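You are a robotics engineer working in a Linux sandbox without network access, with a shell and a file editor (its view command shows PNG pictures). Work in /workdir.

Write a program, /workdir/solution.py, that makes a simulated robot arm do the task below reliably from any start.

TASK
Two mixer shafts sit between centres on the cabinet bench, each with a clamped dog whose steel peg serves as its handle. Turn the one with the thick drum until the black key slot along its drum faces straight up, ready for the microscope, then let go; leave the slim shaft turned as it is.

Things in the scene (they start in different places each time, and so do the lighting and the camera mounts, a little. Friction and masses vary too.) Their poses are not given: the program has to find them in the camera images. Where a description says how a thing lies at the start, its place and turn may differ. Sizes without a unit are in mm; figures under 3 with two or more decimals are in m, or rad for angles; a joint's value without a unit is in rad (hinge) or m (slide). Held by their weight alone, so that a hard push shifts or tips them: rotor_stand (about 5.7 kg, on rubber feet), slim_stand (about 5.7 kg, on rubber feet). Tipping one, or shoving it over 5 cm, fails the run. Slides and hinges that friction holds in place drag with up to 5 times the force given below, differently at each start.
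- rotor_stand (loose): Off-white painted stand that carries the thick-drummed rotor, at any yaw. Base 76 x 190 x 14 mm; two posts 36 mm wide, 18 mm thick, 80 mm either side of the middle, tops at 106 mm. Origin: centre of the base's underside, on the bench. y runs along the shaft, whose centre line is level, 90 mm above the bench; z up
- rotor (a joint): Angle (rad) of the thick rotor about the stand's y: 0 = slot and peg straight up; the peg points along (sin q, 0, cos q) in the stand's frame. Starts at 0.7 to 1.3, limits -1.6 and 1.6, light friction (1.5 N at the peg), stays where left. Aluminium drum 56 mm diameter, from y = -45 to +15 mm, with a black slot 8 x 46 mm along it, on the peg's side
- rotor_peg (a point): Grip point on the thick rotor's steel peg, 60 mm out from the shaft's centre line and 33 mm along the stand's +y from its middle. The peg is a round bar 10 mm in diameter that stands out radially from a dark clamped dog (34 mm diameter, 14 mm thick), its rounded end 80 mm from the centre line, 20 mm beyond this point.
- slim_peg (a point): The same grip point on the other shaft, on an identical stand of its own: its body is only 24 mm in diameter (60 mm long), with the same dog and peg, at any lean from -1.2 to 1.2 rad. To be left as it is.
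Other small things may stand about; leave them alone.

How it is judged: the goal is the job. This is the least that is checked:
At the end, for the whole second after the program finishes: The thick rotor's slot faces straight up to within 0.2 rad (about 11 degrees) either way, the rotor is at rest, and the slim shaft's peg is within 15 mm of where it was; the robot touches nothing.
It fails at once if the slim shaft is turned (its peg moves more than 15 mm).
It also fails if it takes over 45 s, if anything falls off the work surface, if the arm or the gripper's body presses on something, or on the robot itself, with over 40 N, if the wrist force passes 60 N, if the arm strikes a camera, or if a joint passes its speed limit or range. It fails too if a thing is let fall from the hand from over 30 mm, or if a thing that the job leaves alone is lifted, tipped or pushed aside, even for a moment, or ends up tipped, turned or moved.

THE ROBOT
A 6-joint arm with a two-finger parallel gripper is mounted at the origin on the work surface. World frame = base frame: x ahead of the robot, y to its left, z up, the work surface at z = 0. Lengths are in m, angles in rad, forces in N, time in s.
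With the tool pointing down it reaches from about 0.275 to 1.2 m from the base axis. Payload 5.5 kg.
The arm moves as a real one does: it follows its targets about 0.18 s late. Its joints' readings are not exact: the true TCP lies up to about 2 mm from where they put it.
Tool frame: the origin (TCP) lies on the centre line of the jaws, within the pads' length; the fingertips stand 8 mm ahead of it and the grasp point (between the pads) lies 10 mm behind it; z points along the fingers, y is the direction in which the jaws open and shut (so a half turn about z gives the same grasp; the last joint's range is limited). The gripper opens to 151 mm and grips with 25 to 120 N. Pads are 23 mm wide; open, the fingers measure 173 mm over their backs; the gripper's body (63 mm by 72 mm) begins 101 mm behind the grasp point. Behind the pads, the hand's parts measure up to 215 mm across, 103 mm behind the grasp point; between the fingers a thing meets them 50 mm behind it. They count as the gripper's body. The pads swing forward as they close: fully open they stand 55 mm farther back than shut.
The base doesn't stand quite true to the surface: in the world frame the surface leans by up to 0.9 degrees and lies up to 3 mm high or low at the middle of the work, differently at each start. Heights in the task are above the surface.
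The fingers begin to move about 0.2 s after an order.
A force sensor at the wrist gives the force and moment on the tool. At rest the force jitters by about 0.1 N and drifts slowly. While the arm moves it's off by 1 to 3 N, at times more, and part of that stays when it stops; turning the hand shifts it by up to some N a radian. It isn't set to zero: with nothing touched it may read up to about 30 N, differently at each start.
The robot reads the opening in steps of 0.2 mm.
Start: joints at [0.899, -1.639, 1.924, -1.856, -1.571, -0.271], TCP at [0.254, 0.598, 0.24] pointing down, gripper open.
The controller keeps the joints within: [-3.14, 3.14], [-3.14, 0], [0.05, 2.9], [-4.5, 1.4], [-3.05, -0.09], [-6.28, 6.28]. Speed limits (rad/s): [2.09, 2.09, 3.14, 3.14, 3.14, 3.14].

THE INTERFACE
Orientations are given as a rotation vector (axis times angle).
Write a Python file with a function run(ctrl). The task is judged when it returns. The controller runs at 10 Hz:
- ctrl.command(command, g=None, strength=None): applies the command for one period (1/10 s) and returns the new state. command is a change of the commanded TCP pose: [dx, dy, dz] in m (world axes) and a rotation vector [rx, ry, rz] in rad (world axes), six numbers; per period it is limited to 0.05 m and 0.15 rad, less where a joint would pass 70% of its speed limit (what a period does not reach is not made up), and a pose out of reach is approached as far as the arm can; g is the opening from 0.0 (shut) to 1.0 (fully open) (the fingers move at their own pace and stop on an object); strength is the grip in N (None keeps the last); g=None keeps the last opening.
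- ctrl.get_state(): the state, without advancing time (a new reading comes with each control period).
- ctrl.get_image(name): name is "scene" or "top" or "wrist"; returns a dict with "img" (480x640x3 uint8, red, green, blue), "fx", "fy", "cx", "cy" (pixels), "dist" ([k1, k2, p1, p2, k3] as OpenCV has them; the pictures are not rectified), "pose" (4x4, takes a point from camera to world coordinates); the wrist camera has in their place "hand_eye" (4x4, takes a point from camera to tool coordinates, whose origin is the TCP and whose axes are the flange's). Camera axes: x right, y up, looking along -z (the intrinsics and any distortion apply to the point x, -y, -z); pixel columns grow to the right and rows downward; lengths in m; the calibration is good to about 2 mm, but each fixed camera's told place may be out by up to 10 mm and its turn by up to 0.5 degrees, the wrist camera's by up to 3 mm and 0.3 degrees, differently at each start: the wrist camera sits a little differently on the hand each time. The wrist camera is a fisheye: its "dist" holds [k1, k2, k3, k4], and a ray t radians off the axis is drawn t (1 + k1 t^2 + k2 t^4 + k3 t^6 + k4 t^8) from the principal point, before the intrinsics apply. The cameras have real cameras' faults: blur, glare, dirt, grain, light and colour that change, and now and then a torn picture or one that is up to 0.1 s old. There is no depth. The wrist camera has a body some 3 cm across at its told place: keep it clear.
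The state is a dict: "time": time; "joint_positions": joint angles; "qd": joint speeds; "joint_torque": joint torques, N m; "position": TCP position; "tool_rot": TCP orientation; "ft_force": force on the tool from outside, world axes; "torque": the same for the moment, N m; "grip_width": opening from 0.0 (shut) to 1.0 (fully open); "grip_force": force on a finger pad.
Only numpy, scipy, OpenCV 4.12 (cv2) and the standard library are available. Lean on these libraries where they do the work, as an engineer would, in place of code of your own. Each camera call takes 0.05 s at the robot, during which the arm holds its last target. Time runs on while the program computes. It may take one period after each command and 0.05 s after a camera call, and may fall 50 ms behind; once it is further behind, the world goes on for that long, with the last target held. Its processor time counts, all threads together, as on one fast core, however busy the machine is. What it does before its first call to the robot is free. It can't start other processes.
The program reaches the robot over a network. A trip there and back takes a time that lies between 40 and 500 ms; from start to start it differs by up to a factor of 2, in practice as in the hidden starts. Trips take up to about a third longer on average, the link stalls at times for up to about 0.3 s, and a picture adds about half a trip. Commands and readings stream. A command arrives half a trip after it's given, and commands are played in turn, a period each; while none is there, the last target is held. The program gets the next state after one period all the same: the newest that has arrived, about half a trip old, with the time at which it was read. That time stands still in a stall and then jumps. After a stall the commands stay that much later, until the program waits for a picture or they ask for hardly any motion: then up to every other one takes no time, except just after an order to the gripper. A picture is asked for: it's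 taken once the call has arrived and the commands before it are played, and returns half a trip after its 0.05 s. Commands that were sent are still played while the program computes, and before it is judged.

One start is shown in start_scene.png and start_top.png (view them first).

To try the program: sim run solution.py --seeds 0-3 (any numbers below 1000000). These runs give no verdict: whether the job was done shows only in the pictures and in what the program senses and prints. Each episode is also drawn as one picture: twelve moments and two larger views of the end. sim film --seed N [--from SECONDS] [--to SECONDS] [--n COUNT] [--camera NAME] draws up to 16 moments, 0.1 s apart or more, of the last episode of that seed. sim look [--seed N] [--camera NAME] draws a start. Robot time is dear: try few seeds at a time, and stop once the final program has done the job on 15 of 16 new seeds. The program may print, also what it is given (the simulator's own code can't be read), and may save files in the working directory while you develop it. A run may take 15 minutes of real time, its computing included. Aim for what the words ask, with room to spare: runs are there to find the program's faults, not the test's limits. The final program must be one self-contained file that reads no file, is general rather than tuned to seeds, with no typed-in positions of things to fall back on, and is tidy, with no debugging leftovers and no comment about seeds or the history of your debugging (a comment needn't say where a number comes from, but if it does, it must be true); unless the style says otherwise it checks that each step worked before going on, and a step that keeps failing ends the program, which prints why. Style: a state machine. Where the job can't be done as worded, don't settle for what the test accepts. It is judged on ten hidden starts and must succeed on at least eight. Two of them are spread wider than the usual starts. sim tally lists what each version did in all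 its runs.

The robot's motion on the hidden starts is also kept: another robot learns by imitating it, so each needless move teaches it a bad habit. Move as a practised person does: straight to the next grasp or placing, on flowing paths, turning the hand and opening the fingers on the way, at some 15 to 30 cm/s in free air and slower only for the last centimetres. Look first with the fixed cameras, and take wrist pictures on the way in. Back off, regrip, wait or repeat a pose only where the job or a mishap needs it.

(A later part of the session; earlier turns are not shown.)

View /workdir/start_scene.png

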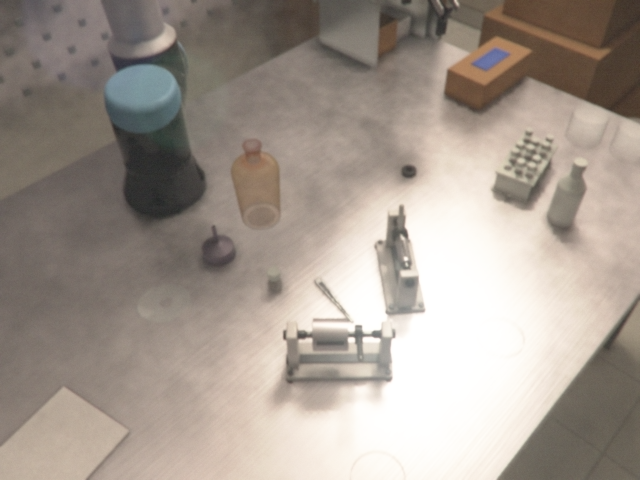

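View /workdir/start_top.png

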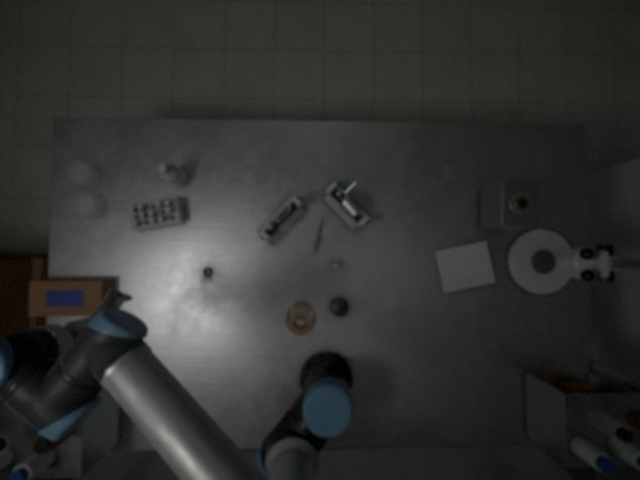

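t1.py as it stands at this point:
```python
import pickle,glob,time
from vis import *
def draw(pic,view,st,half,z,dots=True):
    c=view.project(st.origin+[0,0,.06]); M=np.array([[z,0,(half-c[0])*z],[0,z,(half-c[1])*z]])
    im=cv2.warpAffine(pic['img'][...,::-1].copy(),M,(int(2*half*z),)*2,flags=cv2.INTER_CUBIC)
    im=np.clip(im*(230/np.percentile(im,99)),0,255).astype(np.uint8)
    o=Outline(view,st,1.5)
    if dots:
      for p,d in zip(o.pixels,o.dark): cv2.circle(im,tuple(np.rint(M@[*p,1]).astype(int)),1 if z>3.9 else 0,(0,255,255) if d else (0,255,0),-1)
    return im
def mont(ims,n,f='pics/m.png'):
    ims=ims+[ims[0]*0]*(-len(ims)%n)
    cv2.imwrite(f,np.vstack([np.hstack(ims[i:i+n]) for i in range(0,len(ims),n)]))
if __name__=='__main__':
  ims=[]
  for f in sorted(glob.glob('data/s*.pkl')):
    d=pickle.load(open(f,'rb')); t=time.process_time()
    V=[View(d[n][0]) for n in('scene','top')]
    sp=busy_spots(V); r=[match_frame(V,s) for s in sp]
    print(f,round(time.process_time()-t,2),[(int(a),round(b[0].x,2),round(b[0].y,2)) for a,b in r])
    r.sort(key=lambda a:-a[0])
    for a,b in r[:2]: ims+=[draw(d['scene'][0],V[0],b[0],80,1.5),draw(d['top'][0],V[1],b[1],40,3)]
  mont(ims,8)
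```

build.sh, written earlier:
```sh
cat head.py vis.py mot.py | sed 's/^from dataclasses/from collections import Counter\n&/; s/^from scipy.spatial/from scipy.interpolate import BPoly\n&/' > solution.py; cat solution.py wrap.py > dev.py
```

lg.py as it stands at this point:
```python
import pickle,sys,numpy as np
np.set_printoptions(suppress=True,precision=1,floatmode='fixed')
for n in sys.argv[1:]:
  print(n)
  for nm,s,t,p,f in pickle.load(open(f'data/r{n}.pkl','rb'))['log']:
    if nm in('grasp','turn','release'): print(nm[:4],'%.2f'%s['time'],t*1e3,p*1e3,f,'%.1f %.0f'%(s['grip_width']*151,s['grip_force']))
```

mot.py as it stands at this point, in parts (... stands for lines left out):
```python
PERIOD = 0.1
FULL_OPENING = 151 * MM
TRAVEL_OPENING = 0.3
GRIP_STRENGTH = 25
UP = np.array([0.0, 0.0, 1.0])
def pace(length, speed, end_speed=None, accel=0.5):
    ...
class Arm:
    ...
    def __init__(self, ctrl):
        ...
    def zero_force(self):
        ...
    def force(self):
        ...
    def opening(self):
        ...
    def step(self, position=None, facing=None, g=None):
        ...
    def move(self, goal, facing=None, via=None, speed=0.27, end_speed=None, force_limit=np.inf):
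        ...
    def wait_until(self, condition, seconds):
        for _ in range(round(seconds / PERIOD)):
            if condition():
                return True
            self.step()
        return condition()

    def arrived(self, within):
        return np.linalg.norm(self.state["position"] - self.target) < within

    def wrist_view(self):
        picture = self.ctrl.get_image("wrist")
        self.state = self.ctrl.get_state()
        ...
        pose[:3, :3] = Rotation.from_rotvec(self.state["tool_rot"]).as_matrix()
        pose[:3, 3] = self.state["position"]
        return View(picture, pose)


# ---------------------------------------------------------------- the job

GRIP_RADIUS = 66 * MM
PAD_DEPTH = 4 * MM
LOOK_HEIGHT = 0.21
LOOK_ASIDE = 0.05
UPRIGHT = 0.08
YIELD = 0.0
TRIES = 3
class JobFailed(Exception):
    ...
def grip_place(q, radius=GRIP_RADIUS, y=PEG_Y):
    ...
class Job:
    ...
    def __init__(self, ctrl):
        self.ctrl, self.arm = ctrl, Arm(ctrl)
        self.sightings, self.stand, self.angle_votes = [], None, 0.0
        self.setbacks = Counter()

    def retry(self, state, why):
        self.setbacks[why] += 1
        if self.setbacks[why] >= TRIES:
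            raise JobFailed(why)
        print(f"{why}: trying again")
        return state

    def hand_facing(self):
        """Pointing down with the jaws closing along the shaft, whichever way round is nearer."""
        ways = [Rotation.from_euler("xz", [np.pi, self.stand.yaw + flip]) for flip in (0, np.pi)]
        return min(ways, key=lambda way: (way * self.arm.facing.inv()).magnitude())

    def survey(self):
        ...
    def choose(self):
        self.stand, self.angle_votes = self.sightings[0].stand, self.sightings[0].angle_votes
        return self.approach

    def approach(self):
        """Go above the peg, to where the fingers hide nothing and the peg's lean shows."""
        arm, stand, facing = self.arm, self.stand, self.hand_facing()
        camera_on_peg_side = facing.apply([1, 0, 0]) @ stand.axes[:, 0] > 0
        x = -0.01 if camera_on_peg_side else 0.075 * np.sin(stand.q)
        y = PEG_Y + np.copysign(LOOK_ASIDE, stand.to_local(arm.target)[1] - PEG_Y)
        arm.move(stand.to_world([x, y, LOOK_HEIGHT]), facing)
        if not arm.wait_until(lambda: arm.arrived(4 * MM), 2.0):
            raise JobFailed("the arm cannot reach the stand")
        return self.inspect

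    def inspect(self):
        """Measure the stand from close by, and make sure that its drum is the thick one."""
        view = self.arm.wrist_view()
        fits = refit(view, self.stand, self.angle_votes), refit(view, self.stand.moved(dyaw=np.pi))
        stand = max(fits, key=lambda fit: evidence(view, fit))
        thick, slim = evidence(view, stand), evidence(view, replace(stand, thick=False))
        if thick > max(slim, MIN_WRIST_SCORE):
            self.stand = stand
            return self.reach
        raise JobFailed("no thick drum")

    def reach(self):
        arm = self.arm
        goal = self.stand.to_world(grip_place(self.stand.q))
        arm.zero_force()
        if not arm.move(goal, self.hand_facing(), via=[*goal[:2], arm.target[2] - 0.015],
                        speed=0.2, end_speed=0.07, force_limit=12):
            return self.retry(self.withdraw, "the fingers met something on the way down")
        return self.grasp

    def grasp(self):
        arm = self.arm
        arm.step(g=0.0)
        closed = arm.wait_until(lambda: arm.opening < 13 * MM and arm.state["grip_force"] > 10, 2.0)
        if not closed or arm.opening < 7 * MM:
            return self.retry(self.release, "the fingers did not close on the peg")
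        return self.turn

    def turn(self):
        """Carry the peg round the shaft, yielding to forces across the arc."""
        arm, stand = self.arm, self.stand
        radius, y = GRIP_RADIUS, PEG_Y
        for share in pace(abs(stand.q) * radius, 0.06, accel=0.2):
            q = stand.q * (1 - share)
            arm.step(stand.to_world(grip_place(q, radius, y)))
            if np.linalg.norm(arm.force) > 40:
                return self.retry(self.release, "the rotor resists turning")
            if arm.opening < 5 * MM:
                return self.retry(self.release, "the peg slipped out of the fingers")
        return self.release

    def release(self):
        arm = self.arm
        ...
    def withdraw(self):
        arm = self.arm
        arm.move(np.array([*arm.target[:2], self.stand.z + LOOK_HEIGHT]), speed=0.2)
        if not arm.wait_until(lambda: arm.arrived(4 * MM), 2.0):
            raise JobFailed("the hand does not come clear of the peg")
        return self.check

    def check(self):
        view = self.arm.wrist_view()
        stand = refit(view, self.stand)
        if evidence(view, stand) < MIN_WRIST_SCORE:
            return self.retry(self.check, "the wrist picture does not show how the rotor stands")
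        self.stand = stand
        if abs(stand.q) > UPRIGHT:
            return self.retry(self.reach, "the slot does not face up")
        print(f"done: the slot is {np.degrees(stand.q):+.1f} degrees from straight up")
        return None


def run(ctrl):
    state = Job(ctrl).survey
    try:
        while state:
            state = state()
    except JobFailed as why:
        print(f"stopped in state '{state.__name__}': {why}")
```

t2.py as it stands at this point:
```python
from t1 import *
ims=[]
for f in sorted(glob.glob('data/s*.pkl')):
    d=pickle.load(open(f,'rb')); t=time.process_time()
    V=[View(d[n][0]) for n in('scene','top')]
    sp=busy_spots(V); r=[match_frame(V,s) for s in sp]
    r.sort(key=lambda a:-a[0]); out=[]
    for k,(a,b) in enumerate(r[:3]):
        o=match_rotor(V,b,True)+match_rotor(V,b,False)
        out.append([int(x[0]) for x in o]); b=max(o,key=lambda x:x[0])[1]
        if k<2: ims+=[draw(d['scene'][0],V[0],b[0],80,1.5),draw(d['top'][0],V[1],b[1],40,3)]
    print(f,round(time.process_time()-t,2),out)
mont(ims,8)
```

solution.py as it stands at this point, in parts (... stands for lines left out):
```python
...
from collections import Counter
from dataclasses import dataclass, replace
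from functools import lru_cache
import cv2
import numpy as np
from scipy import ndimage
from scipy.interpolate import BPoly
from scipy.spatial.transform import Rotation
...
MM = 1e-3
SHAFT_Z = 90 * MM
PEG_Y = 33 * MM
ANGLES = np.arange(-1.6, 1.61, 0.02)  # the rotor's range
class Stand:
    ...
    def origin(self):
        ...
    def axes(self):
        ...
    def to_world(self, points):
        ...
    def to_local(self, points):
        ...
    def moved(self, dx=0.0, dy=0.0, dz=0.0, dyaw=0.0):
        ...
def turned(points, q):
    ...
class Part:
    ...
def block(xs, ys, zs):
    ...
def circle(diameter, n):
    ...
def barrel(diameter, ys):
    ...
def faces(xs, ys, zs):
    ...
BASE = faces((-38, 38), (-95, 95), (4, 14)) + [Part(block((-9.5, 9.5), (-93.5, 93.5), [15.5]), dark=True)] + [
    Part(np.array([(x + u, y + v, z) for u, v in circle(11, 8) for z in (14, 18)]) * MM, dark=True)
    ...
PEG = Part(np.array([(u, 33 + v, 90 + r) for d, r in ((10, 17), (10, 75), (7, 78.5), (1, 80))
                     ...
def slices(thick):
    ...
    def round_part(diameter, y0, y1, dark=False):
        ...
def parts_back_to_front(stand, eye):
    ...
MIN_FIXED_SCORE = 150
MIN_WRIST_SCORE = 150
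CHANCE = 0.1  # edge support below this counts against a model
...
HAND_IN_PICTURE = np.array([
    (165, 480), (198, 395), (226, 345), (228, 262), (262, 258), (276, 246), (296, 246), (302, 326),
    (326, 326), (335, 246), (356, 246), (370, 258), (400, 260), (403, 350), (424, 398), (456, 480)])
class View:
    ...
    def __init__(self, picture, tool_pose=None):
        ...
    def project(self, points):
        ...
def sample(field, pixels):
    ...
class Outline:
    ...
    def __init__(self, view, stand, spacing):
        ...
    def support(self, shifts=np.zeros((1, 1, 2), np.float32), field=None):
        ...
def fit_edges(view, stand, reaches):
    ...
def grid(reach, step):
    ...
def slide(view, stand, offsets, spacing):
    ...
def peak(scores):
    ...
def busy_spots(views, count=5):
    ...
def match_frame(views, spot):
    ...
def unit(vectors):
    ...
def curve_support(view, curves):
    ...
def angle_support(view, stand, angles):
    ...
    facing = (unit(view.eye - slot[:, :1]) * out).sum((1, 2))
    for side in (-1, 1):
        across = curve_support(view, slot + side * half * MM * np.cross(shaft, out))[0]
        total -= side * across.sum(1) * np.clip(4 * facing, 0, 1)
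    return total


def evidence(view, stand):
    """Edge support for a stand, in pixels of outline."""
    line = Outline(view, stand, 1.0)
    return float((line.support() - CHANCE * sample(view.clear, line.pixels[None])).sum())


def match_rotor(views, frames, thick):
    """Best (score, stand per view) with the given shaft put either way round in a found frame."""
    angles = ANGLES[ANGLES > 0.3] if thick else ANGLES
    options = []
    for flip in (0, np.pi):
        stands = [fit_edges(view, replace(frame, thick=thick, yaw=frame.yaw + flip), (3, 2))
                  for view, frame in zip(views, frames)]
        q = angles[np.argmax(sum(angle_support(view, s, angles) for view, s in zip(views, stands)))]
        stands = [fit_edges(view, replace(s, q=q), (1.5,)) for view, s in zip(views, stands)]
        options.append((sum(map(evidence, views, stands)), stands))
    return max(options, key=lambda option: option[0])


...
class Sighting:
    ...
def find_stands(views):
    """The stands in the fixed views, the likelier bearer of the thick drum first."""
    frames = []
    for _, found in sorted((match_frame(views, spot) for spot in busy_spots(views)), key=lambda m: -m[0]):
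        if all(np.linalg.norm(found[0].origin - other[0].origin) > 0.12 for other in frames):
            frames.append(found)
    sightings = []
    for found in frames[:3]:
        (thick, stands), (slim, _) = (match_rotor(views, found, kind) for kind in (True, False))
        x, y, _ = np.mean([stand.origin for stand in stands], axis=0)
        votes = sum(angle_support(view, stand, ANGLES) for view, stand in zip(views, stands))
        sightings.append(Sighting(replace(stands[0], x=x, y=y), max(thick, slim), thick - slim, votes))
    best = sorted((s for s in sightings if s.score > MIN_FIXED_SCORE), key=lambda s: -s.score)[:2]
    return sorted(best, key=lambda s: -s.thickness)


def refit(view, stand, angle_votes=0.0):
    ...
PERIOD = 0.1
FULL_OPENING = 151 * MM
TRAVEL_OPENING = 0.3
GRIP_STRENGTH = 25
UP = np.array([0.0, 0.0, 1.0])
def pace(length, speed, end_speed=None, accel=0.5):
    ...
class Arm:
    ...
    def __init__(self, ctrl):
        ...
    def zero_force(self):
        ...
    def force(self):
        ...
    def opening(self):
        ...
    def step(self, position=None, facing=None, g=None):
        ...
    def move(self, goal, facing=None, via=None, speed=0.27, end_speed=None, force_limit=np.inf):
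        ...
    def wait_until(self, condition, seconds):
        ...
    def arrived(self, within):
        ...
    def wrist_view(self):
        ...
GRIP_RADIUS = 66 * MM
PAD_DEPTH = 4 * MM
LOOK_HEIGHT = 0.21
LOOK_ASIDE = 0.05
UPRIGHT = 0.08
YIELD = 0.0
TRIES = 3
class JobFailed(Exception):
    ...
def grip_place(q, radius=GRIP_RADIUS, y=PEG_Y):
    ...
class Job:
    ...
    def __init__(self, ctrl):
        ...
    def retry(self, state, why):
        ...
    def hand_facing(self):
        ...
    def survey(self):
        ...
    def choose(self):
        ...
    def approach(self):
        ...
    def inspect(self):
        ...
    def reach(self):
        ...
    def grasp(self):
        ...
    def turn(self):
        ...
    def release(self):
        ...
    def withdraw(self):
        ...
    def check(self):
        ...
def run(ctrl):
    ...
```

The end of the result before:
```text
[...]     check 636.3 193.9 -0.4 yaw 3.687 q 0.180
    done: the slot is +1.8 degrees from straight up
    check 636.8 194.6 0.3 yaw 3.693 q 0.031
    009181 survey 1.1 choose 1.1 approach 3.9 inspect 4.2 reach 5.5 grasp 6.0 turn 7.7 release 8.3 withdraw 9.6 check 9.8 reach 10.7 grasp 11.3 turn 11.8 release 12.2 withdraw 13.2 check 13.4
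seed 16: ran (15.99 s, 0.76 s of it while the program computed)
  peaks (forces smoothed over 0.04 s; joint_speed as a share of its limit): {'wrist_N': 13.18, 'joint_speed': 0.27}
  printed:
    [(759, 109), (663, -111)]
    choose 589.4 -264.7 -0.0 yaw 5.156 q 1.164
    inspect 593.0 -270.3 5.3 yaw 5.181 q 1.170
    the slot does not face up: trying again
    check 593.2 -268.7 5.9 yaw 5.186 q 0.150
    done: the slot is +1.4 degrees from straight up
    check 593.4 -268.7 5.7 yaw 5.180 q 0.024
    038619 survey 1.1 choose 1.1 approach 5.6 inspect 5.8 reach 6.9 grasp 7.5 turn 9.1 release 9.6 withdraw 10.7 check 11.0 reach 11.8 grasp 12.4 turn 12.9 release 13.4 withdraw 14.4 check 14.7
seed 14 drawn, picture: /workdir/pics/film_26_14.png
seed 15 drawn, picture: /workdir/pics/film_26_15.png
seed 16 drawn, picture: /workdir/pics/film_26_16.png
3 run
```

```bash
cd /workdir; python3 lg.py 022177 009181 038619
cat > sh.py <<'E'
import sys
from t1 import *
def pose(s):
    T=np.eye(4);T[:3,:3]=Rotation.from_rotvec(s['tool_rot']).as_matrix();T[:3,3]=s['position'];return T
if __name__=='__main__':
  ims=[]; z=float(sys.argv[2])
  for n in sys.argv[3:]:
    d=pickle.load(open(f'data/r{n}.pkl','rb'))
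    for p,f in zip([p for p in d['pics'] if p[0]=='wrist'],d['fits'][1:]):
        v=View(p[2],pose(p[3])); s=Stand(**f); im=draw(p[2],v,s,90,z); cv2.putText(im,n,(5,15),0,.5,(0,0,255)); ims.append(im); print(n,p[1],int(evidence(v,s)),int(evidence(v,replace(s,thick=False))))
  mont(ims,int(sys.argv[1]))
E
python3 sh.py 3 3.6 022177 009181 038619
```

View /workdir/pics/m.png

View /workdir/pics/film_26_15.png

```text
022177
gras 6.80 [ 57.9  33.0 117.8] [ 57.1  32.3 131.4] [-0.3  0.1 -0.8] 45.2 0
gras 6.91 [ 57.9  33.0 117.8] [ 57.6  32.8 124.4] [ 0.0  0.5 -0.8] 45.2 0
gras 7.03 [ 57.9  33.0 117.8] [ 57.9  33.0 119.9] [ 0.4  0.2 -0.5] 45.2 0
gras 7.12 [ 57.9  33.0 117.8] [ 57.9  33.0 118.4] [ 0.1  0.4 -0.4] 40.2 0
gras 7.22 [ 57.9  33.0 117.8] [ 57.9  33.1 117.9] [ 0.1  0.3 -0.2] 24.3 0
gras 7.32 [ 57.9  33.0 117.8] [ 57.8  33.0 117.8] [1.7 4.8 5.0] 9.7 4
gras 7.42 [ 57.9  33.0 117.8] [ 57.9  33.2 117.8] [3.4 4.4 5.5] 7.7 27
turn 7.53 [ 57.3  33.0 118.8] [ 58.0  33.2 117.8] [3.4 4.2 5.7] 7.7 27
turn 7.62 [ 55.7  33.0 121.4] [ 57.9  33.2 117.8] [3.4 4.5 5.6] 7.7 27
turn 7.72 [ 52.9  33.0 125.5] [ 57.9  33.2 117.9] [2.7 3.3 2.4] 7.7 26
turn 7.82 [ 49.2  33.0 129.9] [ 57.7  33.3 118.3] [ 1.4  1.2 -4.5] 7.7 25
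turn 7.90 [ 45.2  33.0 134.1] [ 57.0  33.4 119.5] [ 0.5 -0.4 -8.5] 7.7 25
turn 8.01 [ 40.8  33.0 137.9] [ 55.1  33.4 122.4] [  1.9  -2.1 -10.5] 7.7 25
turn 8.12 [ 36.1  33.0 141.3] [ 51.7  33.5 126.9] [  2.9  -1.2 -10.5] 7.7 25
turn 8.21 [ 31.1  33.0 144.2] [ 48.7  33.4 130.2] [  3.8  -0.6 -10.4] 7.7 25
turn 8.31 [ 25.9  33.0 146.7] [ 44.7  33.5 134.0] [ 4.3  0.6 -8.7] 7.7 25
turn 8.43 [ 20.4  33.0 148.8] [ 39.5  33.5 138.2] [ 6.1  1.9 -7.2] 7.7 26
turn 8.52 [ 14.8  33.0 150.3] [ 35.1  33.5 141.1] [ 6.8  2.0 -5.9] 7.7 26
turn 8.62 [  9.1  33.0 151.4] [ 29.6  33.6 144.1] [ 7.9  3.7 -4.2] 7.7 26
turn 8.72 [  4.2  33.0 151.9] [ 24.3  33.6 146.4] [ 9.0  4.1 -2.0] 7.7 27
turn 8.82 [  1.2  33.0 152.0] [ 19.2  33.6 148.1] [9.6 5.7 0.4] 7.7 27
turn 8.93 [ -0.0  33.0 152.0] [ 13.1  33.7 149.7] [9.4 6.9 1.9] 7.7 27
rele 9.02 [ -0.0  33.0 152.0] [  8.5  33.7 150.5] [9.7 6.7 2.8] 7.7 28
rele 9.11 [ -0.0  33.0 152.0] [  5.0  33.7 150.9] [9.8 7.7 2.8] 7.7 28
rele 9.22 [ -0.0  33.0 152.0] [  2.5  33.7 151.1] [9.0 7.8 3.3] 7.7 28
rele 9.31 [ -0.0  33.0 152.0] [  1.6  33.7 151.2] [ 6.5  6.0 -4.0] 8.2 20
rele 9.40 [ -0.0  33.0 152.0] [  0.4  33.1 151.7] [-0.0  0.4  0.0] 21.9 0
gras 11.61 [  6.8  33.0 151.7] [  6.3  33.0 166.5] [ 0.5 -0.4  0.5] 45.2 0
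gras 11.73 [  6.8  33.0 151.7] [  6.7  33.0 158.2] [0.0 0.2 0.1] 45.2 0
gras 11.82 [  6.8  33.0 151.7] [  6.8  33.1 154.4] [-0.1 -0.3 -0.3] 45.2 0
gras 11.92 [  6.8  33.0 151.7] [  6.8  33.1 152.6] [ 0.3 -0.0 -0.1] 44.7 0
gras 12.01 [  6.8  33.0 151.7] [  6.8  33.1 152.0] [ 0.1 -0.0  0.2] 31.0 0
gras 12.13 [  6.8  33.0 151.7] [  6.7  33.1 151.7] [1.1 1.0 3.0] 10.9 2
gras 12.22 [  6.8  33.0 151.7] [  6.6  33.5 151.9] [3.7 9.0 9.8] 7.9 25
turn 12.32 [  5.9  33.0 151.7] [  6.5  33.5 152.0] [3.7 9.2 9.9] 7.9 25
turn 12.43 [  3.4  33.0 151.9] [  6.6  33.5 151.9] [ 3.6  9.2 10.0] 7.9 25
turn 12.53 [  0.9  33.0 152.0] [  6.4  33.6 151.9] [ 4.9  9.7 10.9] 7.9 25
turn 12.62 [ -0.0  33.0 152.0] [  5.9  33.6 151.9] [ 6.2 10.2 12.2] 7.9 25
rele 12.72 [ -0.0  33.0 152.0] [  4.4  33.6 152.1] [ 8.6 10.4 14.2] 7.9 25
rele 12.82 [ -0.0  33.0 152.0] [  2.7  33.6 152.1] [ 8.8 10.4 13.6] 7.9 25
rele 12.93 [ -0.0  33.0 152.0] [  1.1  33.6 152.1] [ 8.2 10.1 11.8] 7.9 25
rele 13.01 [ -0.0  33.0 152.0] [  0.7  33.6 152.0] [ 8.8 10.1 12.3] 7.9 25
rele 13.10 [ -0.0  33.0 152.0] [  0.2  33.1 151.9] [ 0.6 -0.3  0.4] 20.9 0
009181
gras 5.55 [ 62.0  33.0 108.8] [ 62.0  32.7 118.6] [-0.4 -0.1  0.1] 45.2 0
gras 5.65 [ 62.0  33.0 108.8] [ 62.0  32.8 113.4] [-0.5  0.0 -0.4] 45.2 0
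gras 5.73 [ 62.0  33.0 108.8] [ 62.1  32.9 110.7] [-0.0 -0.2 -0.3] 45.2 0
gras 5.83 [ 62.0  33.0 108.8] [ 62.0  33.0 109.4] [ 0.1 -0.2 -0.1] 40.2 0
gras 5.95 [ 62.0  33.0 108.8] [ 62.0  33.0 108.9] [ 0.1  0.1 -0.1] 21.6 0
gras 6.05 [ 62.0  33.0 108.8] [ 61.9  34.4 109.3] [4.8 8.8 4.2] 7.2 27
turn 6.14 [ 61.5  33.0 109.9] [ 62.0  34.2 109.2] [ 4.3 10.8  2.9] 7.2 26
turn 6.23 [ 60.4  33.0 112.6] [ 62.0  34.2 109.2] [ 4.3 11.0  3.0] 7.2 26
turn 6.32 [ 58.3  33.0 116.9] [ 62.0  34.2 109.3] [ 3.2 11.4 -0.3] 7.2 26
turn 6.44 [ 55.5  33.0 121.8] [ 61.6  34.1 110.5] [ 4.0 12.0 -1.8] 7.2 26
turn 6.53 [ 52.2  33.0 126.4] [ 60.9  34.1 112.5] [ 5.2 13.1 -4.2] 7.2 26
turn 6.57 [ 48.5  33.0 130.8] [ 60.5  34.1 113.4] [ 5.6 13.4 -4.7] 7.2 26
turn 6.57 [ 44.4  33.0 134.8] [ 60.5  34.1 113.4] [ 5.6 13.4 -4.7] 7.2 26
turn 6.84 [ 40.1  33.0 138.4] [ 54.5  34.2 124.1] [ 8.3 13.3 -1.1] 7.2 26
turn 6.95 [ 35.4  33.0 141.7] [ 53.4  34.3 125.6] [ 8.1 13.9 -1.5] 7.2 26
turn 7.04 [ 30.5  33.0 144.5] [ 52.1  34.3 127.4] [10.0 14.5 -0.1] 7.2 26
turn 7.14 [ 25.3  33.0 147.0] [ 49.4  34.4 130.6] [12.3 14.4  2.1] 7.2 26
turn 7.25 [ 20.0  33.0 148.9] [ 45.4  34.4 134.6] [14.0 14.4  6.1] 7.2 27
turn 7.34 [ 14.5  33.0 150.4] [ 41.4  34.5 138.0] [16.2 13.8  8.4] 7.2 27
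turn 7.45 [  8.9  33.0 151.4] [ 36.3  34.6 141.7] [15.0 13.0 11.7] 7.2 28
turn 7.55 [  4.1  33.0 151.9] [ 31.3  34.7 144.8] [16.4 12.9 14.7] 7.2 28
turn 7.64 [  1.2  33.0 152.0] [ 26.4  34.8 147.3] [16.6 13.1 15.2] 7.2 28
turn 7.72 [ -0.0  33.0 152.0] [ 21.8  34.9 149.2] [15.7 12.5 19.1] 7.2 29
rele 7.84 [ -0.0  33.0 152.0] [ 15.2  35.0 151.4] [13.6 12.0 21.1] 7.2 30
rele 7.95 [ -0.0  33.0 152.0] [  9.2  35.0 152.8] [13.1 12.1 22.1] 7.2 30
rele 8.04 [ -0.0  33.0 152.0] [  4.9  35.1 153.5] [10.3 11.9 24.0] 7.2 30
rele 8.14 [ -0.0  33.0 152.0] [  1.8  35.2 153.9] [ 9.6 11.9 23.1] 7.2 31
rele 8.23 [ -0.0  33.0 152.0] [  0.2  35.2 154.1] [ 8.6 12.2 22.6] 7.2 31
rele 8.34 [ -0.0  33.0 152.0] [ -0.2  34.2 153.2] [ 0.1 -1.3 -0.5] 14.9 0
gras 10.78 [ 11.8  33.0 150.9] [ 11.5  33.0 160.5] [-0.1 -0.2 -0.1] 45.2 0
gras 10.90 [ 11.8  33.0 150.9] [ 11.8  32.9 154.3] [-0.0 -0.1 -0.2] 45.2 0
gras 10.94 [ 11.8  33.0 150.9] [ 11.9  32.9 153.2] [ 0.0 -0.1 -0.1] 45.2 0
gras 11.09 [ 11.8  33.0 150.9] [ 11.8  32.9 151.4] [ 0.2 -0.2  0.0] 35.0 0
gras 11.21 [ 11.8  33.0 150.9] [ 11.8  33.0 151.0] [-0.2 -0.5  1.2] 16.4 1
gras 11.28 [ 11.8  33.0 150.9] [ 11.5  35.0 151.9] [ 1.2 14.3  2.0] 7.4 27
turn 11.40 [ 10.8  33.0 151.1] [ 11.5  34.8 151.8] [ 1.9 16.5  2.7] 7.4 27
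turn 11.50 [  8.0  33.0 151.5] [ 11.5  34.8 151.8] [ 1.9 16.5  2.6] 7.4 27
turn 11.60 [  3.8  33.0 151.9] [ 11.2  34.8 151.8] [ 2.8 16.0  3.6] 7.4 27
turn 11.70 [  1.0  33.0 152.0] [ 10.1  34.8 152.0] [ 5.0 15.9  4.9] 7.4 27
turn 11.81 [ -0.0  33.0 152.0] [  7.4  34.8 152.3] [ 6.6 16.3  5.7] 7.4 28
rele 11.89 [ -0.0  33.0 152.0] [  4.8  34.9 152.6] [ 5.5 16.3  5.3] 7.4 27
rele 11.99 [ -0.0  33.0 152.0] [  2.2  34.9 152.7] [ 5.9 16.4  5.1] 7.4 27
rele 12.10 [ -0.0  33.0 152.0] [  0.8  34.9 152.7] [ 5.2 16.6  4.6] 7.4 27
rele 12.20 [ -0.0  33.0 152.0] [  0.3  33.9 152.3] [ 0.0 -0.6  0.4] 15.1 0
038619
gras 7.03 [ 60.8  33.0 111.8] [ 60.8  33.4 120.5] [-0.6  0.5 -0.3] 45.2 0
gras 7.12 [ 60.8  33.0 111.8] [ 60.7  33.1 115.7] [-0.3  0.3 -0.8] 45.2 0
gras 7.22 [ 60.8  33.0 111.8] [ 60.6  33.0 113.0] [ 0.1  0.3 -0.4] 45.2 0
gras 7.33 [ 60.8  33.0 111.8] [ 60.7  33.0 112.2] [-0.1  0.1 -0.1] 32.3 0
gras 7.42 [ 60.8  33.0 111.8] [ 60.8  33.0 111.9] [ 0.1  0.2 -0.1] 17.6 0
gras 7.53 [ 60.8  33.0 111.8] [ 60.9  33.1 111.9] [-0.4  1.3  1.4] 7.4 26
turn 7.62 [ 60.3  33.0 112.9] [ 60.9  33.2 111.9] [-0.3  1.2  1.3] 7.4 26
turn 7.72 [ 58.9  33.0 115.7] [ 60.8  33.1 112.0] [0.2 1.8 0.6] 7.4 26
turn 7.83 [ 56.5  33.0 120.1] [ 60.5  33.2 112.5] [ 1.5  2.5 -2.4] 7.4 26
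turn 7.92 [ 53.3  33.0 124.9] [ 59.7  33.2 114.1] [ 2.8  3.6 -3.9] 7.4 26
turn 7.94 [ 49.6  33.0 129.5] [ 59.5  33.2 114.6] [ 3.0  3.6 -4.0] 7.4 26
turn 8.12 [ 45.6  33.0 133.7] [ 55.8  33.2 121.2] [ 2.4  3.6 -4.8] 7.4 26
turn 8.22 [ 41.2  33.0 137.6] [ 54.3  33.2 123.6] [ 3.2  3.8 -4.4] 7.4 26
turn 8.32 [ 36.4  33.0 141.0] [ 52.5  33.2 126.1] [ 3.4  4.1 -4.5] 7.4 26
turn 8.43 [ 31.4  33.0 144.0] [ 49.6  33.3 129.7] [ 4.0  4.3 -4.4] 7.4 26
turn 8.53 [ 26.2  33.0 146.6] [ 45.9  33.4 133.6] [ 4.6  4.3 -4.7] 7.4 26
turn 8.61 [ 20.7  33.0 148.7] [ 42.4  33.4 136.8] [ 4.3  5.5 -3.3] 7.4 26
turn 8.72 [ 15.1  33.0 150.3] [ 37.1  33.4 141.0] [ 5.6  5.5 -3.2] 7.4 26
turn 8.82 [  9.3  33.0 151.3] [ 32.7  33.5 143.9] [ 6.1  6.2 -1.7] 7.4 26
turn 8.82 [  4.3  33.0 151.9] [ 32.3  33.5 144.1] [ 6.6  5.9 -1.5] 7.4 26
turn 9.00 [  1.2  33.0 152.0] [ 23.3  33.6 148.6] [6.6 6.4 1.3] 7.4 26
turn 9.12 [ -0.0  33.0 152.0] [ 16.7  33.7 151.1] [7.3 5.8 4.3] 7.4 27
rele 9.22 [ -0.0  33.0 152.0] [ 11.5  33.8 152.4] [7.0 5.3 6.4] 7.4 27
rele 9.32 [ -0.0  33.0 152.0] [  7.5  33.9 153.2] [6.7 5.5 8.4] 7.4 27
rele 9.43 [ -0.0  33.0 152.0] [  4.2  34.0 153.6] [6.8 5.7 9.6] 7.4 28
rele 9.51 [ -0.0  33.0 152.0] [  2.9  34.0 153.8] [7.2 5.5 9.9] 7.4 28
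rele 9.62 [ -0.0  33.0 152.0] [  1.0  33.4 152.8] [-1.0  0.3 -0.6] 16.4 0
gras 11.88 [  9.9  33.0 151.3] [  9.7  33.0 159.8] [-0.2  0.8 -0.2] 45.2 0
gras 11.97 [  9.9  33.0 151.3] [  9.7  33.0 155.2] [ 0.1  0.1 -0.8] 45.2 0
gras 12.07 [  9.9  33.0 151.3] [  9.8  32.9 152.8] [-0.3  0.1 -0.0] 45.2 0
gras 12.18 [  9.9  33.0 151.3] [  9.8  33.0 151.7] [ 0.1  0.1 -0.1] 32.3 0
gras 12.28 [  9.9  33.0 151.3] [  9.9  33.0 151.4] [-0.1 -0.0  0.2] 17.6 0
gras 12.38 [  9.9  33.0 151.3] [ 10.1  33.2 151.6] [-1.2  0.4  3.7] 7.7 26
turn 12.48 [  9.0  33.0 151.4] [ 10.0  33.2 151.6] [-1.4  0.1  4.1] 7.7 26
turn 12.58 [  6.7  33.0 151.7] [ 10.0  33.2 151.6] [-1.0  0.4  3.7] 7.7 26
turn 12.59 [  3.2  33.0 151.9] [ 10.0  33.2 151.6] [-0.7  0.3  3.6] 7.7 26
turn 12.78 [  0.8  33.0 152.0] [  8.7  33.2 151.8] [ 3.9  1.9 -0.6] 7.4 25
turn 12.87 [  0.0  33.0 152.0] [  7.6  33.2 151.9] [ 4.8  2.1 -1.7] 7.4 25
rele 12.97 [  0.0  33.0 152.0] [  5.5  33.2 152.2] [ 6.0  2.9 -2.3] 7.4 25
rele 13.08 [  0.0  33.0 152.0] [  3.0  33.2 152.4] [ 6.0  2.5 -1.8] 7.4 25
rele 13.18 [  0.0  33.0 152.0] [  1.6  33.3 152.4] [ 6.0  3.0 -1.8] 7.4 25
rele 13.26 [  0.0  33.0 152.0] [  1.1  33.3 152.4] [ 6.1  3.2 -1.8] 7.4 25
rele 13.38 [  0.0  33.0 152.0] [  0.2  33.0 152.1] [0.2 0.0 0.0] 24.6 0
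022177 inspect 553 504
022177 check 527 499
022177 check 542 500
009181 inspect 370 314
009181 check 480 385
009181 check 501 421
038619 inspect 383 360
038619 check 448 299
038619 check 457 351
```

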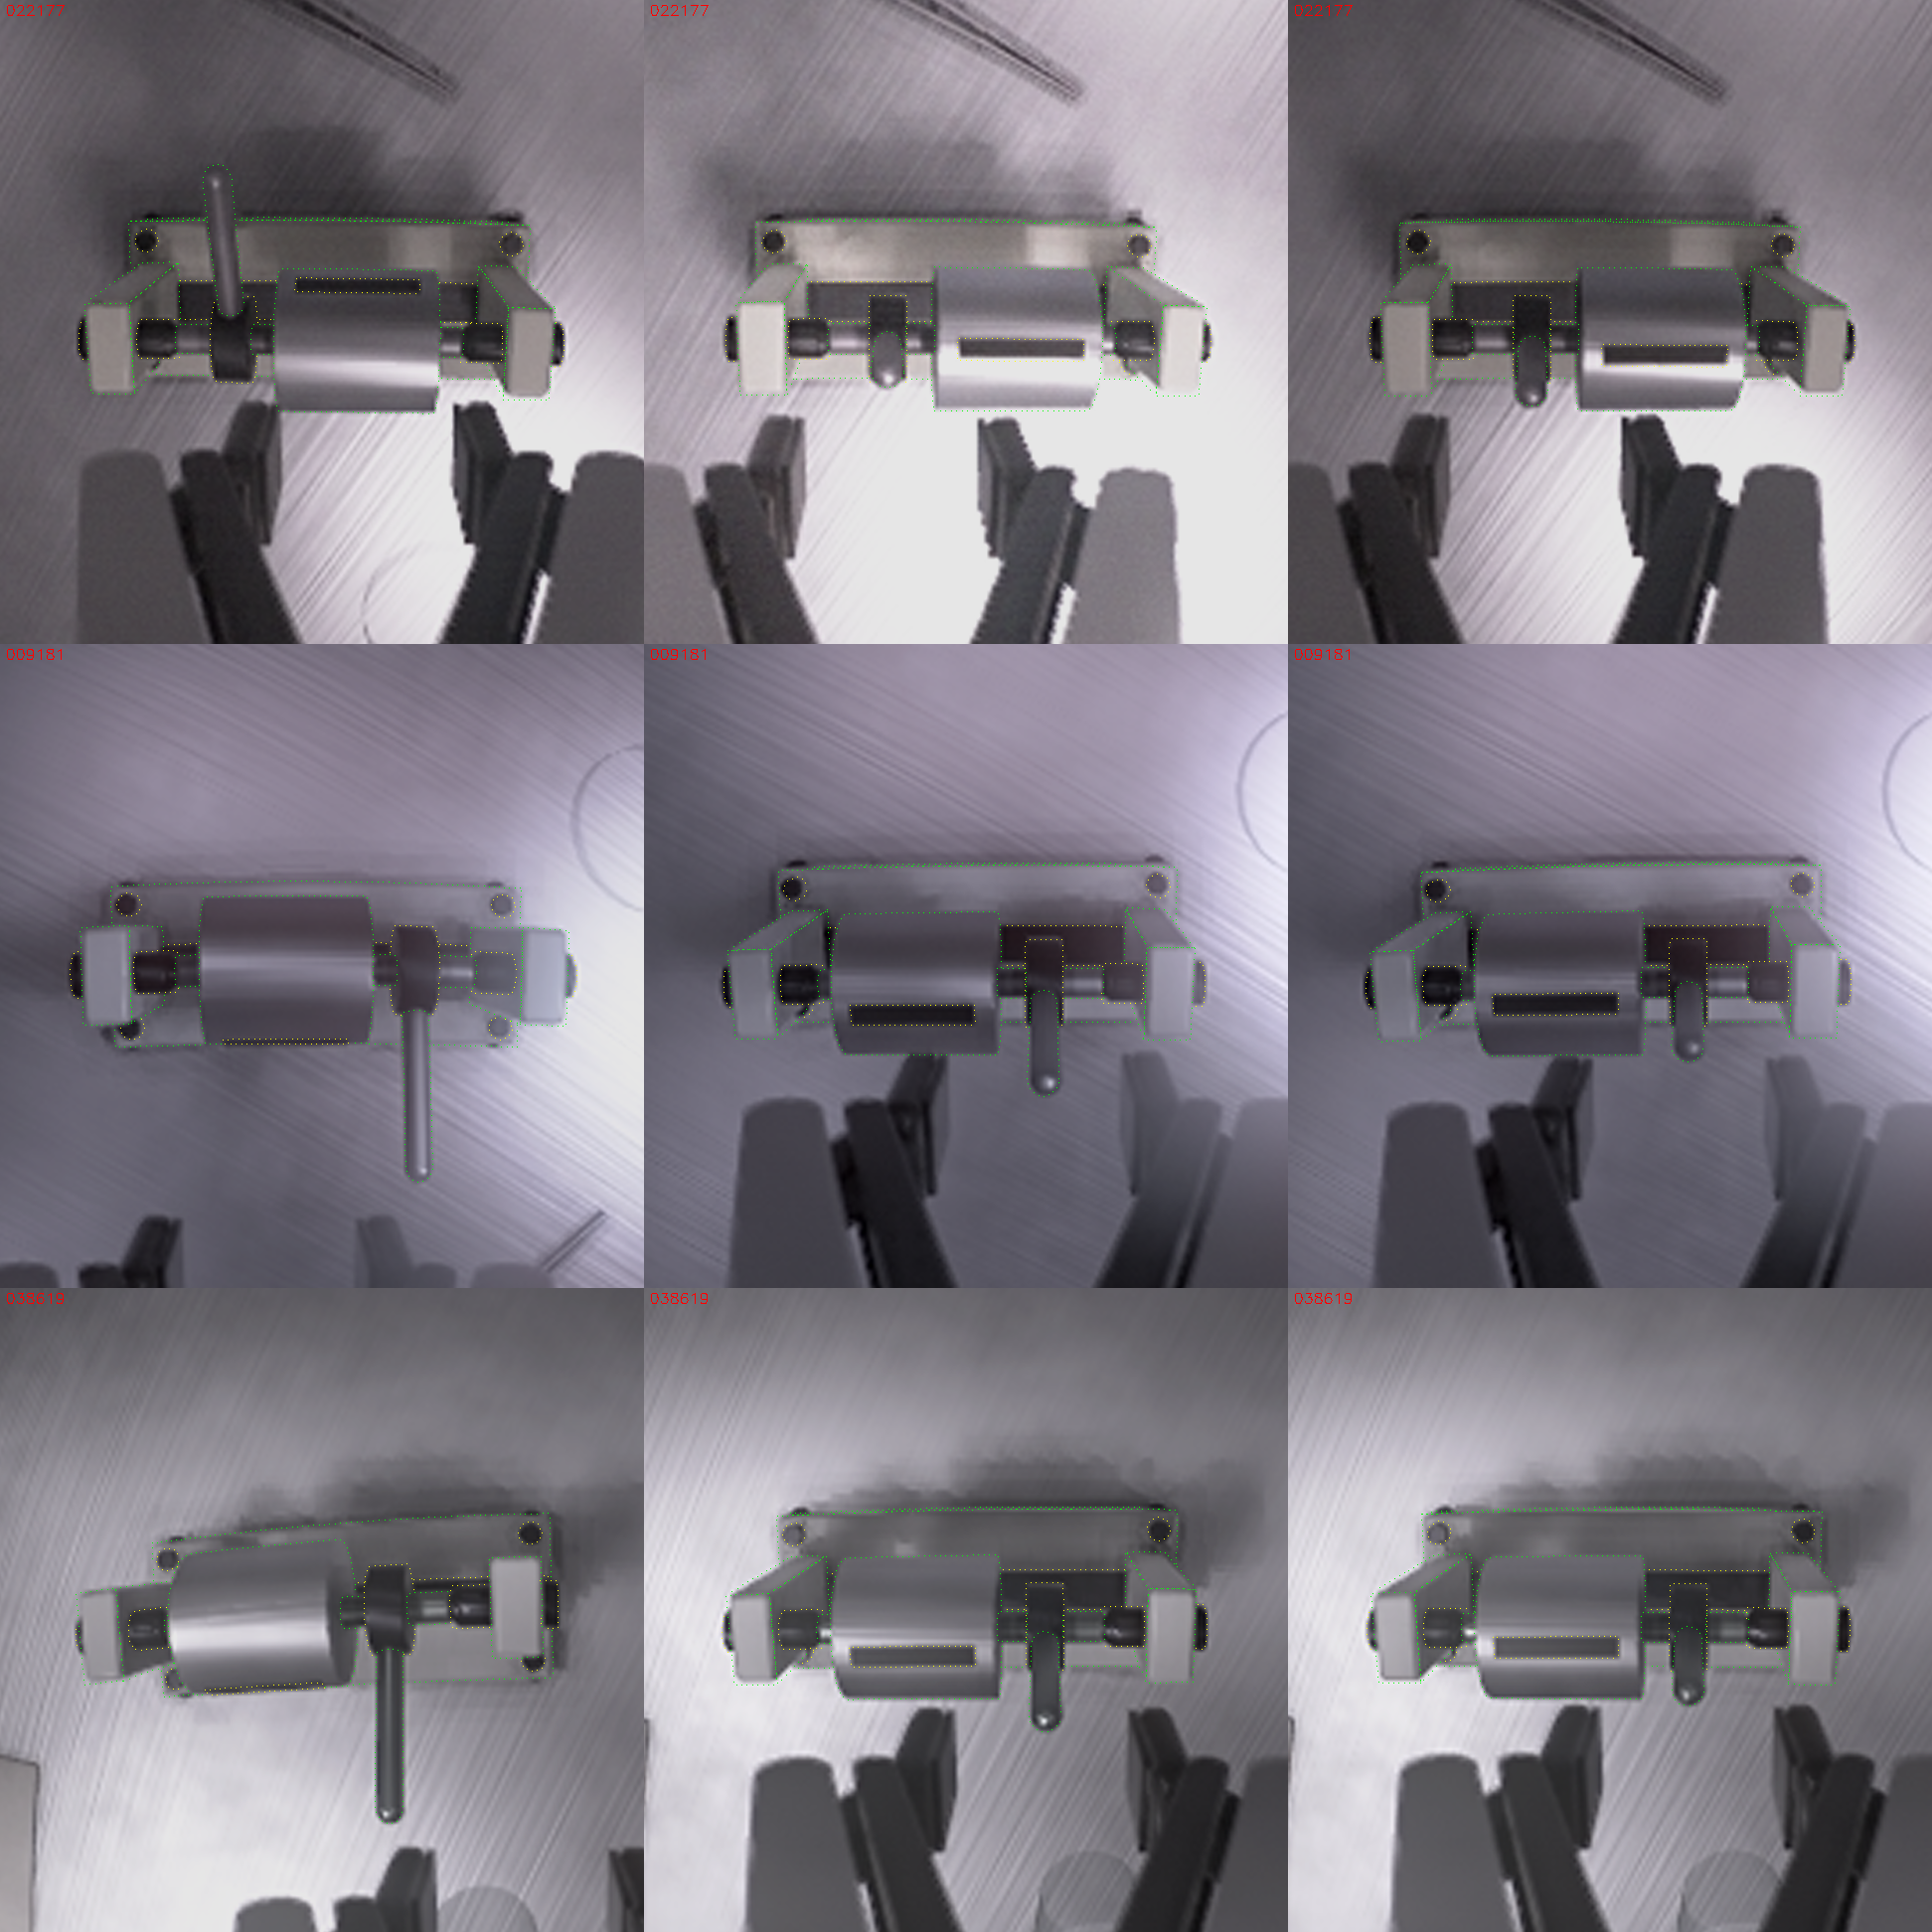

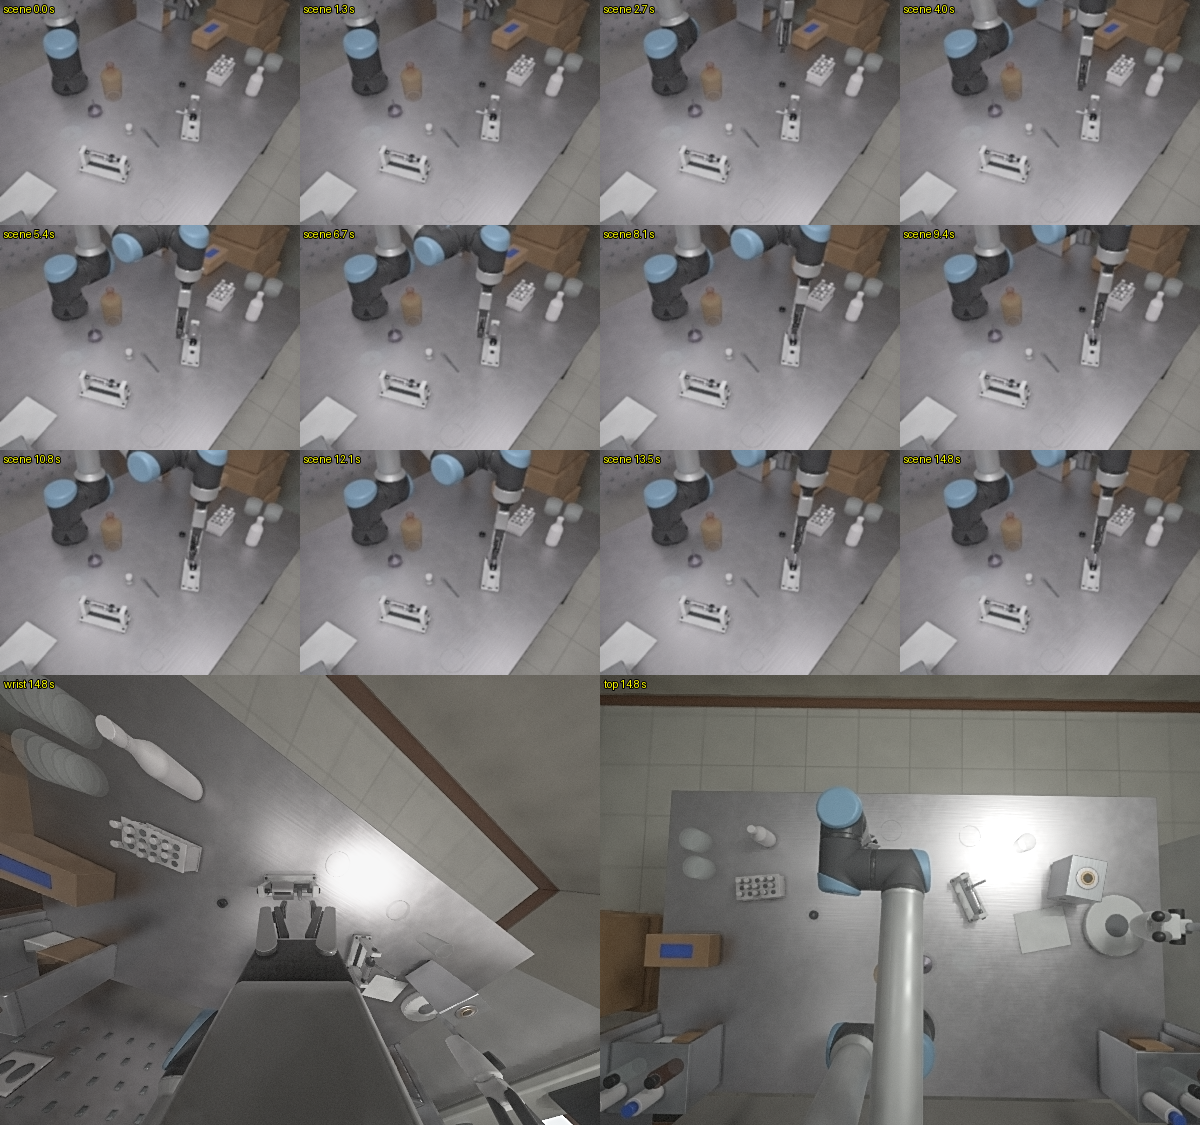

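```bash
cd /workdir; export OMP_NUM_THREADS=1; python3 - <<'E'
def rep(a,b):
    global s
    assert a in s,a; s=s.replace(a,b)
s=open('vis.py').read()
i=s.index('def evidence'); j=s.index('def match_rotor')
s=s[:i]+'''def evidence(view, stand, lengthwise_weight=1.0):
    """Edge support for a stand, in pixels of outline."""
    line = Outline(view, stand, 1.0)
    ends = view.project(stand.to_world([[0, -PEG_Y, SHAFT_Z], [0, PEG_Y, SHAFT_Z]]))
    lengthwise = (np.abs(line.normals @ unit(ends[1] - ends[0])) < 0.3) & ~line.dark
    support = line.support() - CHANCE * sample(view.clear, line.pixels[None])
    return float(support[0] @ np.where(lengthwise, lengthwise_weight, 1.0))


def thickness(view, thick, slim):
    """How much better a thick rotor fits than a slim one. Edges along the shaft count for
    little, since the highlights on the drum look like a slim shaft."""
    return evidence(view, thick, 0.25) - evidence(view, slim, 0.25)


'''+s[j:]
rep("(thick, stands), (slim, _) =","(thick, stands), (slim, slims) =")
rep("        sightings.append(Sighting(replace(stands[0], x=x, y=y), max(thick, slim), thick - slim, votes))",
"        sightings.append(Sighting(replace(stands[0], x=x, y=y), max(thick, slim),\n                                  sum(map(thickness, views, stands, slims)), votes))")
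open('vis.py','w').write(s)
s=open('mot.py').read()
i=s.index('GRIP_RADIUS ='); j=s.index('TRIES')
s=s[:i]+'''GRIP_RADIUS = 74 * MM  # the peg pivots between the pads about its outer end
PAD_DEPTH = 6 * MM  # how far behind the TCP that end is held
LOOK_HEIGHT = 0.22
LOOK_ASIDE = 0.05
OVERTURN = 0.03  # share of the turn that the peg loses by creeping between the pads
UPRIGHT = 0.1  # rad
YIELD = 0.015 * MM  # per newton and period
FORCE_NOISE = 2.0
'''+s[j:]
rep("arm.arrived(4 * MM)","arm.arrived()")
rep("lambda: arm.arrived()","arm.arrived")
rep("def arrived(self, within):","def arrived(self):"); rep("< within","< 3 * MM")
i=s.index('        thick, slim = evidence'); j=s.index('    def reach')
s=s[:i]+'''        if evidence(view, stand) < MIN_WRIST_SCORE:
            return self.retry(self.inspect, "the wrist picture does not show the stand")
        if thickness(view, stand, replace(stand, thick=False)) < 0:
            return self.doubt
        self.stand = stand
        return self.reach

    def doubt(self):
        """The drum looks slim: take a second picture, then try the other stand."""
        self.doubts += 1
        if self.doubts < 2:
            return self.inspect
        del self.sightings[0]
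        if not self.sightings:
            raise JobFailed("no stand that was found carries the thick drum")
        print("this is the slim shaft: going to the other stand")
        return self.choose

'''+s[j:]
rep("self.setbacks = Counter()","self.setbacks, self.doubts, self.mishap = Counter(), 0, None")
rep("angle_votes\n        return self.approach","angle_votes\n        self.doubts = 0\n        return self.approach")
rep('''    def hand_facing''','''    def back_out(self, state, why):
        """Break off a try. The check that follows decides whether there is another."""
        print(why)
        return state

    def hand_facing''')
rep(", self.mishap = Counter(), 0, None"," = Counter(), 0")
rep("self.retry(self.withdraw","self.back_out(self.withdraw"); rep("self.retry(self.release","self.back_out(self.release")
rep("q = stand.q * (1 - share)","q = stand.q * (1 - share * (1 + OVERTURN))")
rep("0.06, accel=0.2","0.07, accel=0.2")
rep('''slipped out of the fingers")
''','''slipped out of the fingers")
            outward = unit((stand.to_local(arm.state["position"]) - grip_place(0, 0)) * [1, 0, 1])
            push = np.array([outward, [0, 1, 0]]) @ (arm.force @ stand.axes)
            radius, y = (radius, y) + YIELD * (push - push.clip(-FORCE_NOISE, FORCE_NOISE))
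''')
open('mot.py','w').write(s)
E
sh build.sh; sed -i 's/int(evidence(v,replace(s,thick=False)))/int(thickness(v,s,replace(s,thick=False)))/' sh.py
cat > t7.py <<'E'
from t1 import *
for f in sorted(glob.glob('data/s*.pkl')):
    d=pickle.load(open(f,'rb')); print(f,[(int(s.score),int(s.thickness),'%.2f'%s.stand.y) for s in find_stands([View(d[n][0]) for n in('scene','top')])])
for w,T,s in pickle.load(open('fits.pkl','rb')):
    v=View(w,T); th=s.thick or abs(s.x-.622)<.005; s=refit(v,replace(s,thick=True))
    print(th,int(evidence(v,s)),int(thickness(v,s,replace(s,thick=False))))
E
python3 t7.py; python3 sh.py 3 3.6 022177 009181 038619; sim run dev.py --seeds 0,8,15,18
```

```text
data/s00.pkl [(337, -7, '0.09'), (595, -86, '-0.16')]
data/s01.pkl [(493, 53, '0.20'), (738, -104, '-0.19')]
data/s02.pkl [(631, 43, '-0.10'), (611, -67, '0.22')]
data/s03.pkl [(813, 108, '-0.27'), (632, -90, '0.19')]
data/s04.pkl [(461, 66, '0.27'), (523, -53, '-0.20')]
data/s05.pkl [(614, 59, '-0.10'), (574, -63, '0.23')]
data/s06.pkl [(571, 40, '0.12'), (505, -71, '-0.20')]
data/s07.pkl [(619, 74, '-0.24'), (587, -52, '0.27')]
data/s08.pkl [(595, 33, '0.25'), (752, -93, '-0.21')]
data/s09.pkl [(575, 110, '-0.10'), (679, -64, '0.18')]
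data/s10.pkl [(539, 42, '0.24'), (705, -43, '-0.21')]
data/s11.pkl [(481, 41, '0.26'), (580, -89, '-0.17')]
data/s12.pkl [(588, 85, '-0.10'), (546, -137, '0.21')]
data/s13.pkl [(657, 91, '-0.27'), (456, -70, '0.23')]
data/s14.pkl [(633, 28, '-0.11'), (622, -59, '0.21')]
data/s15.pkl [(487, 23, '0.20'), (692, -61, '-0.23')]
data/s16.pkl [(759, 86, '-0.26'), (663, -94, '0.19')]
data/s17.pkl [(701, 62, '0.05'), (684, -152, '-0.21')]
data/s18.pkl [(580, 131, '-0.24'), (541, -94, '0.22')]
data/s19.pkl [(776, 36, '-0.26'), (537, -103, '0.27')]
False 304 -7
False 342 26
True 400 74
True 479 38
True 487 57
False 384 -43
False 410 61
False 383 -9
False 382 41
True 466 81
True 483 37
True 409 93
False 272 -66
False 375 -65
False 389 -29
True 320 8
True 353 20
022177 inspect 553 41
022177 check 527 24
022177 check 542 60
009181 inspect 370 63
009181 check 480 100
009181 check 501 95
038619 inspect 383 41
038619 check 448 141
038619 check 457 119
seed 0: ran (18.11 s, 0.8 s of it while the program computed)
  peaks (forces smoothed over 0.04 s; joint_speed as a share of its limit): {'wrist_N': 5.88, 'joint_speed': 0.28}
  printed:
    [(331, 0), (593, -86)]
    choose 504.8 90.3 0.0 yaw 3.119 q 0.610
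    inspect 508.6 85.2 1.2 yaw 3.127 q 1.149
    the fingers did not close on the peg
    the slot does not face up: trying again
    check 507.7 85.6 3.0 yaw 3.128 q 1.144
    the fingers did not close on the peg
    the slot does not face up: trying again
    check 508.0 85.6 3.3 yaw 3.125 q 1.154
    the fingers did not close on the peg
    FAILED the slot does not face up
    011274 survey 1.3 choose 1.3 approach 4.2 inspect 4.6 reach 5.7 grasp 6.5 release 6.9 withdraw 8.4 check 8.6 reach 9.8 grasp 10.4 release 10.9 withdraw 12.4 check 12.7 reach 13.8 grasp 14.5 release 15.0 withdraw 16.4
seed 8: ran (10.92 s, 0.82 s of it while the program computed)
  peaks (forces smoothed over 0.04 s; joint_speed as a share of its limit): {'wrist_N': 11.1, 'joint_speed': 0.27}
  printed:
    [(595, 33), (752, -93)]
    choose 474.1 251.6 -0.0 yaw 1.546 q 0.899
    inspect 466.1 257.0 -1.8 yaw 1.568 q 1.005
    done: the slot is -3.1 degrees from straight up
    check 465.9 256.9 -0.9 yaw 1.568 q -0.054
    051370 survey 1.3 choose 1.3 approach 3.8 inspect 4.1 reach 5.5 grasp 6.2 turn 7.6 release 8.1 withdraw 9.2 check 9.5
seed 15: ran (11.22 s, 0.82 s of it while the program computed)
  peaks (forces smoothed over 0.04 s; joint_speed as a share of its limit): {'wrist_N': 26.34, 'joint_speed': 0.23}
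  printed:
    [(487, 23), (692, -61)]
    choose 641.6 196.6 -0.0 yaw 3.683 q 1.294
    inspect 637.6 194.4 0.5 yaw 3.689 q 1.187
    done: the slot is +3.2 degrees from straight up
    check 636.6 194.1 0.2 yaw 3.691 q 0.056
    009181 survey 1.1 choose 1.1 approach 4.0 inspect 4.3 reach 5.5 grasp 6.1 turn 7.7 release 8.4 withdraw 9.6 check 9.9
seed 18: ran (11.62 s, 0.77 s of it while the program computed)
  peaks (forces smoothed over 0.04 s; joint_speed as a share of its limit): {'wrist_N': 14.39, 'joint_speed': 0.33}
  printed:
    [(580, 131), (541, -94)]
    choose 544.4 -241.1 -0.0 yaw 3.922 q 0.799
    inspect 538.4 -251.6 3.5 yaw 3.939 q 0.827
    done: the slot is -0.4 degrees from straight up
    check 538.5 -251.4 5.2 yaw 3.945 q -0.007
    012296 survey 1.1 choose 1.1 approach 5.5 inspect 5.7 reach 6.8 grasp 7.4 turn 8.7 release 9.1 withdraw 10.1 check 10.3
seed 0 drawn, picture: /workdir/pics/film_30_0.png
seed 8 drawn, picture: /workdir/pics/film_30_8.png
seed 15 drawn, picture: /workdir/pics/film_30_15.png
seed 18 drawn, picture: /workdir/pics/film_30_18.png
4 run
```

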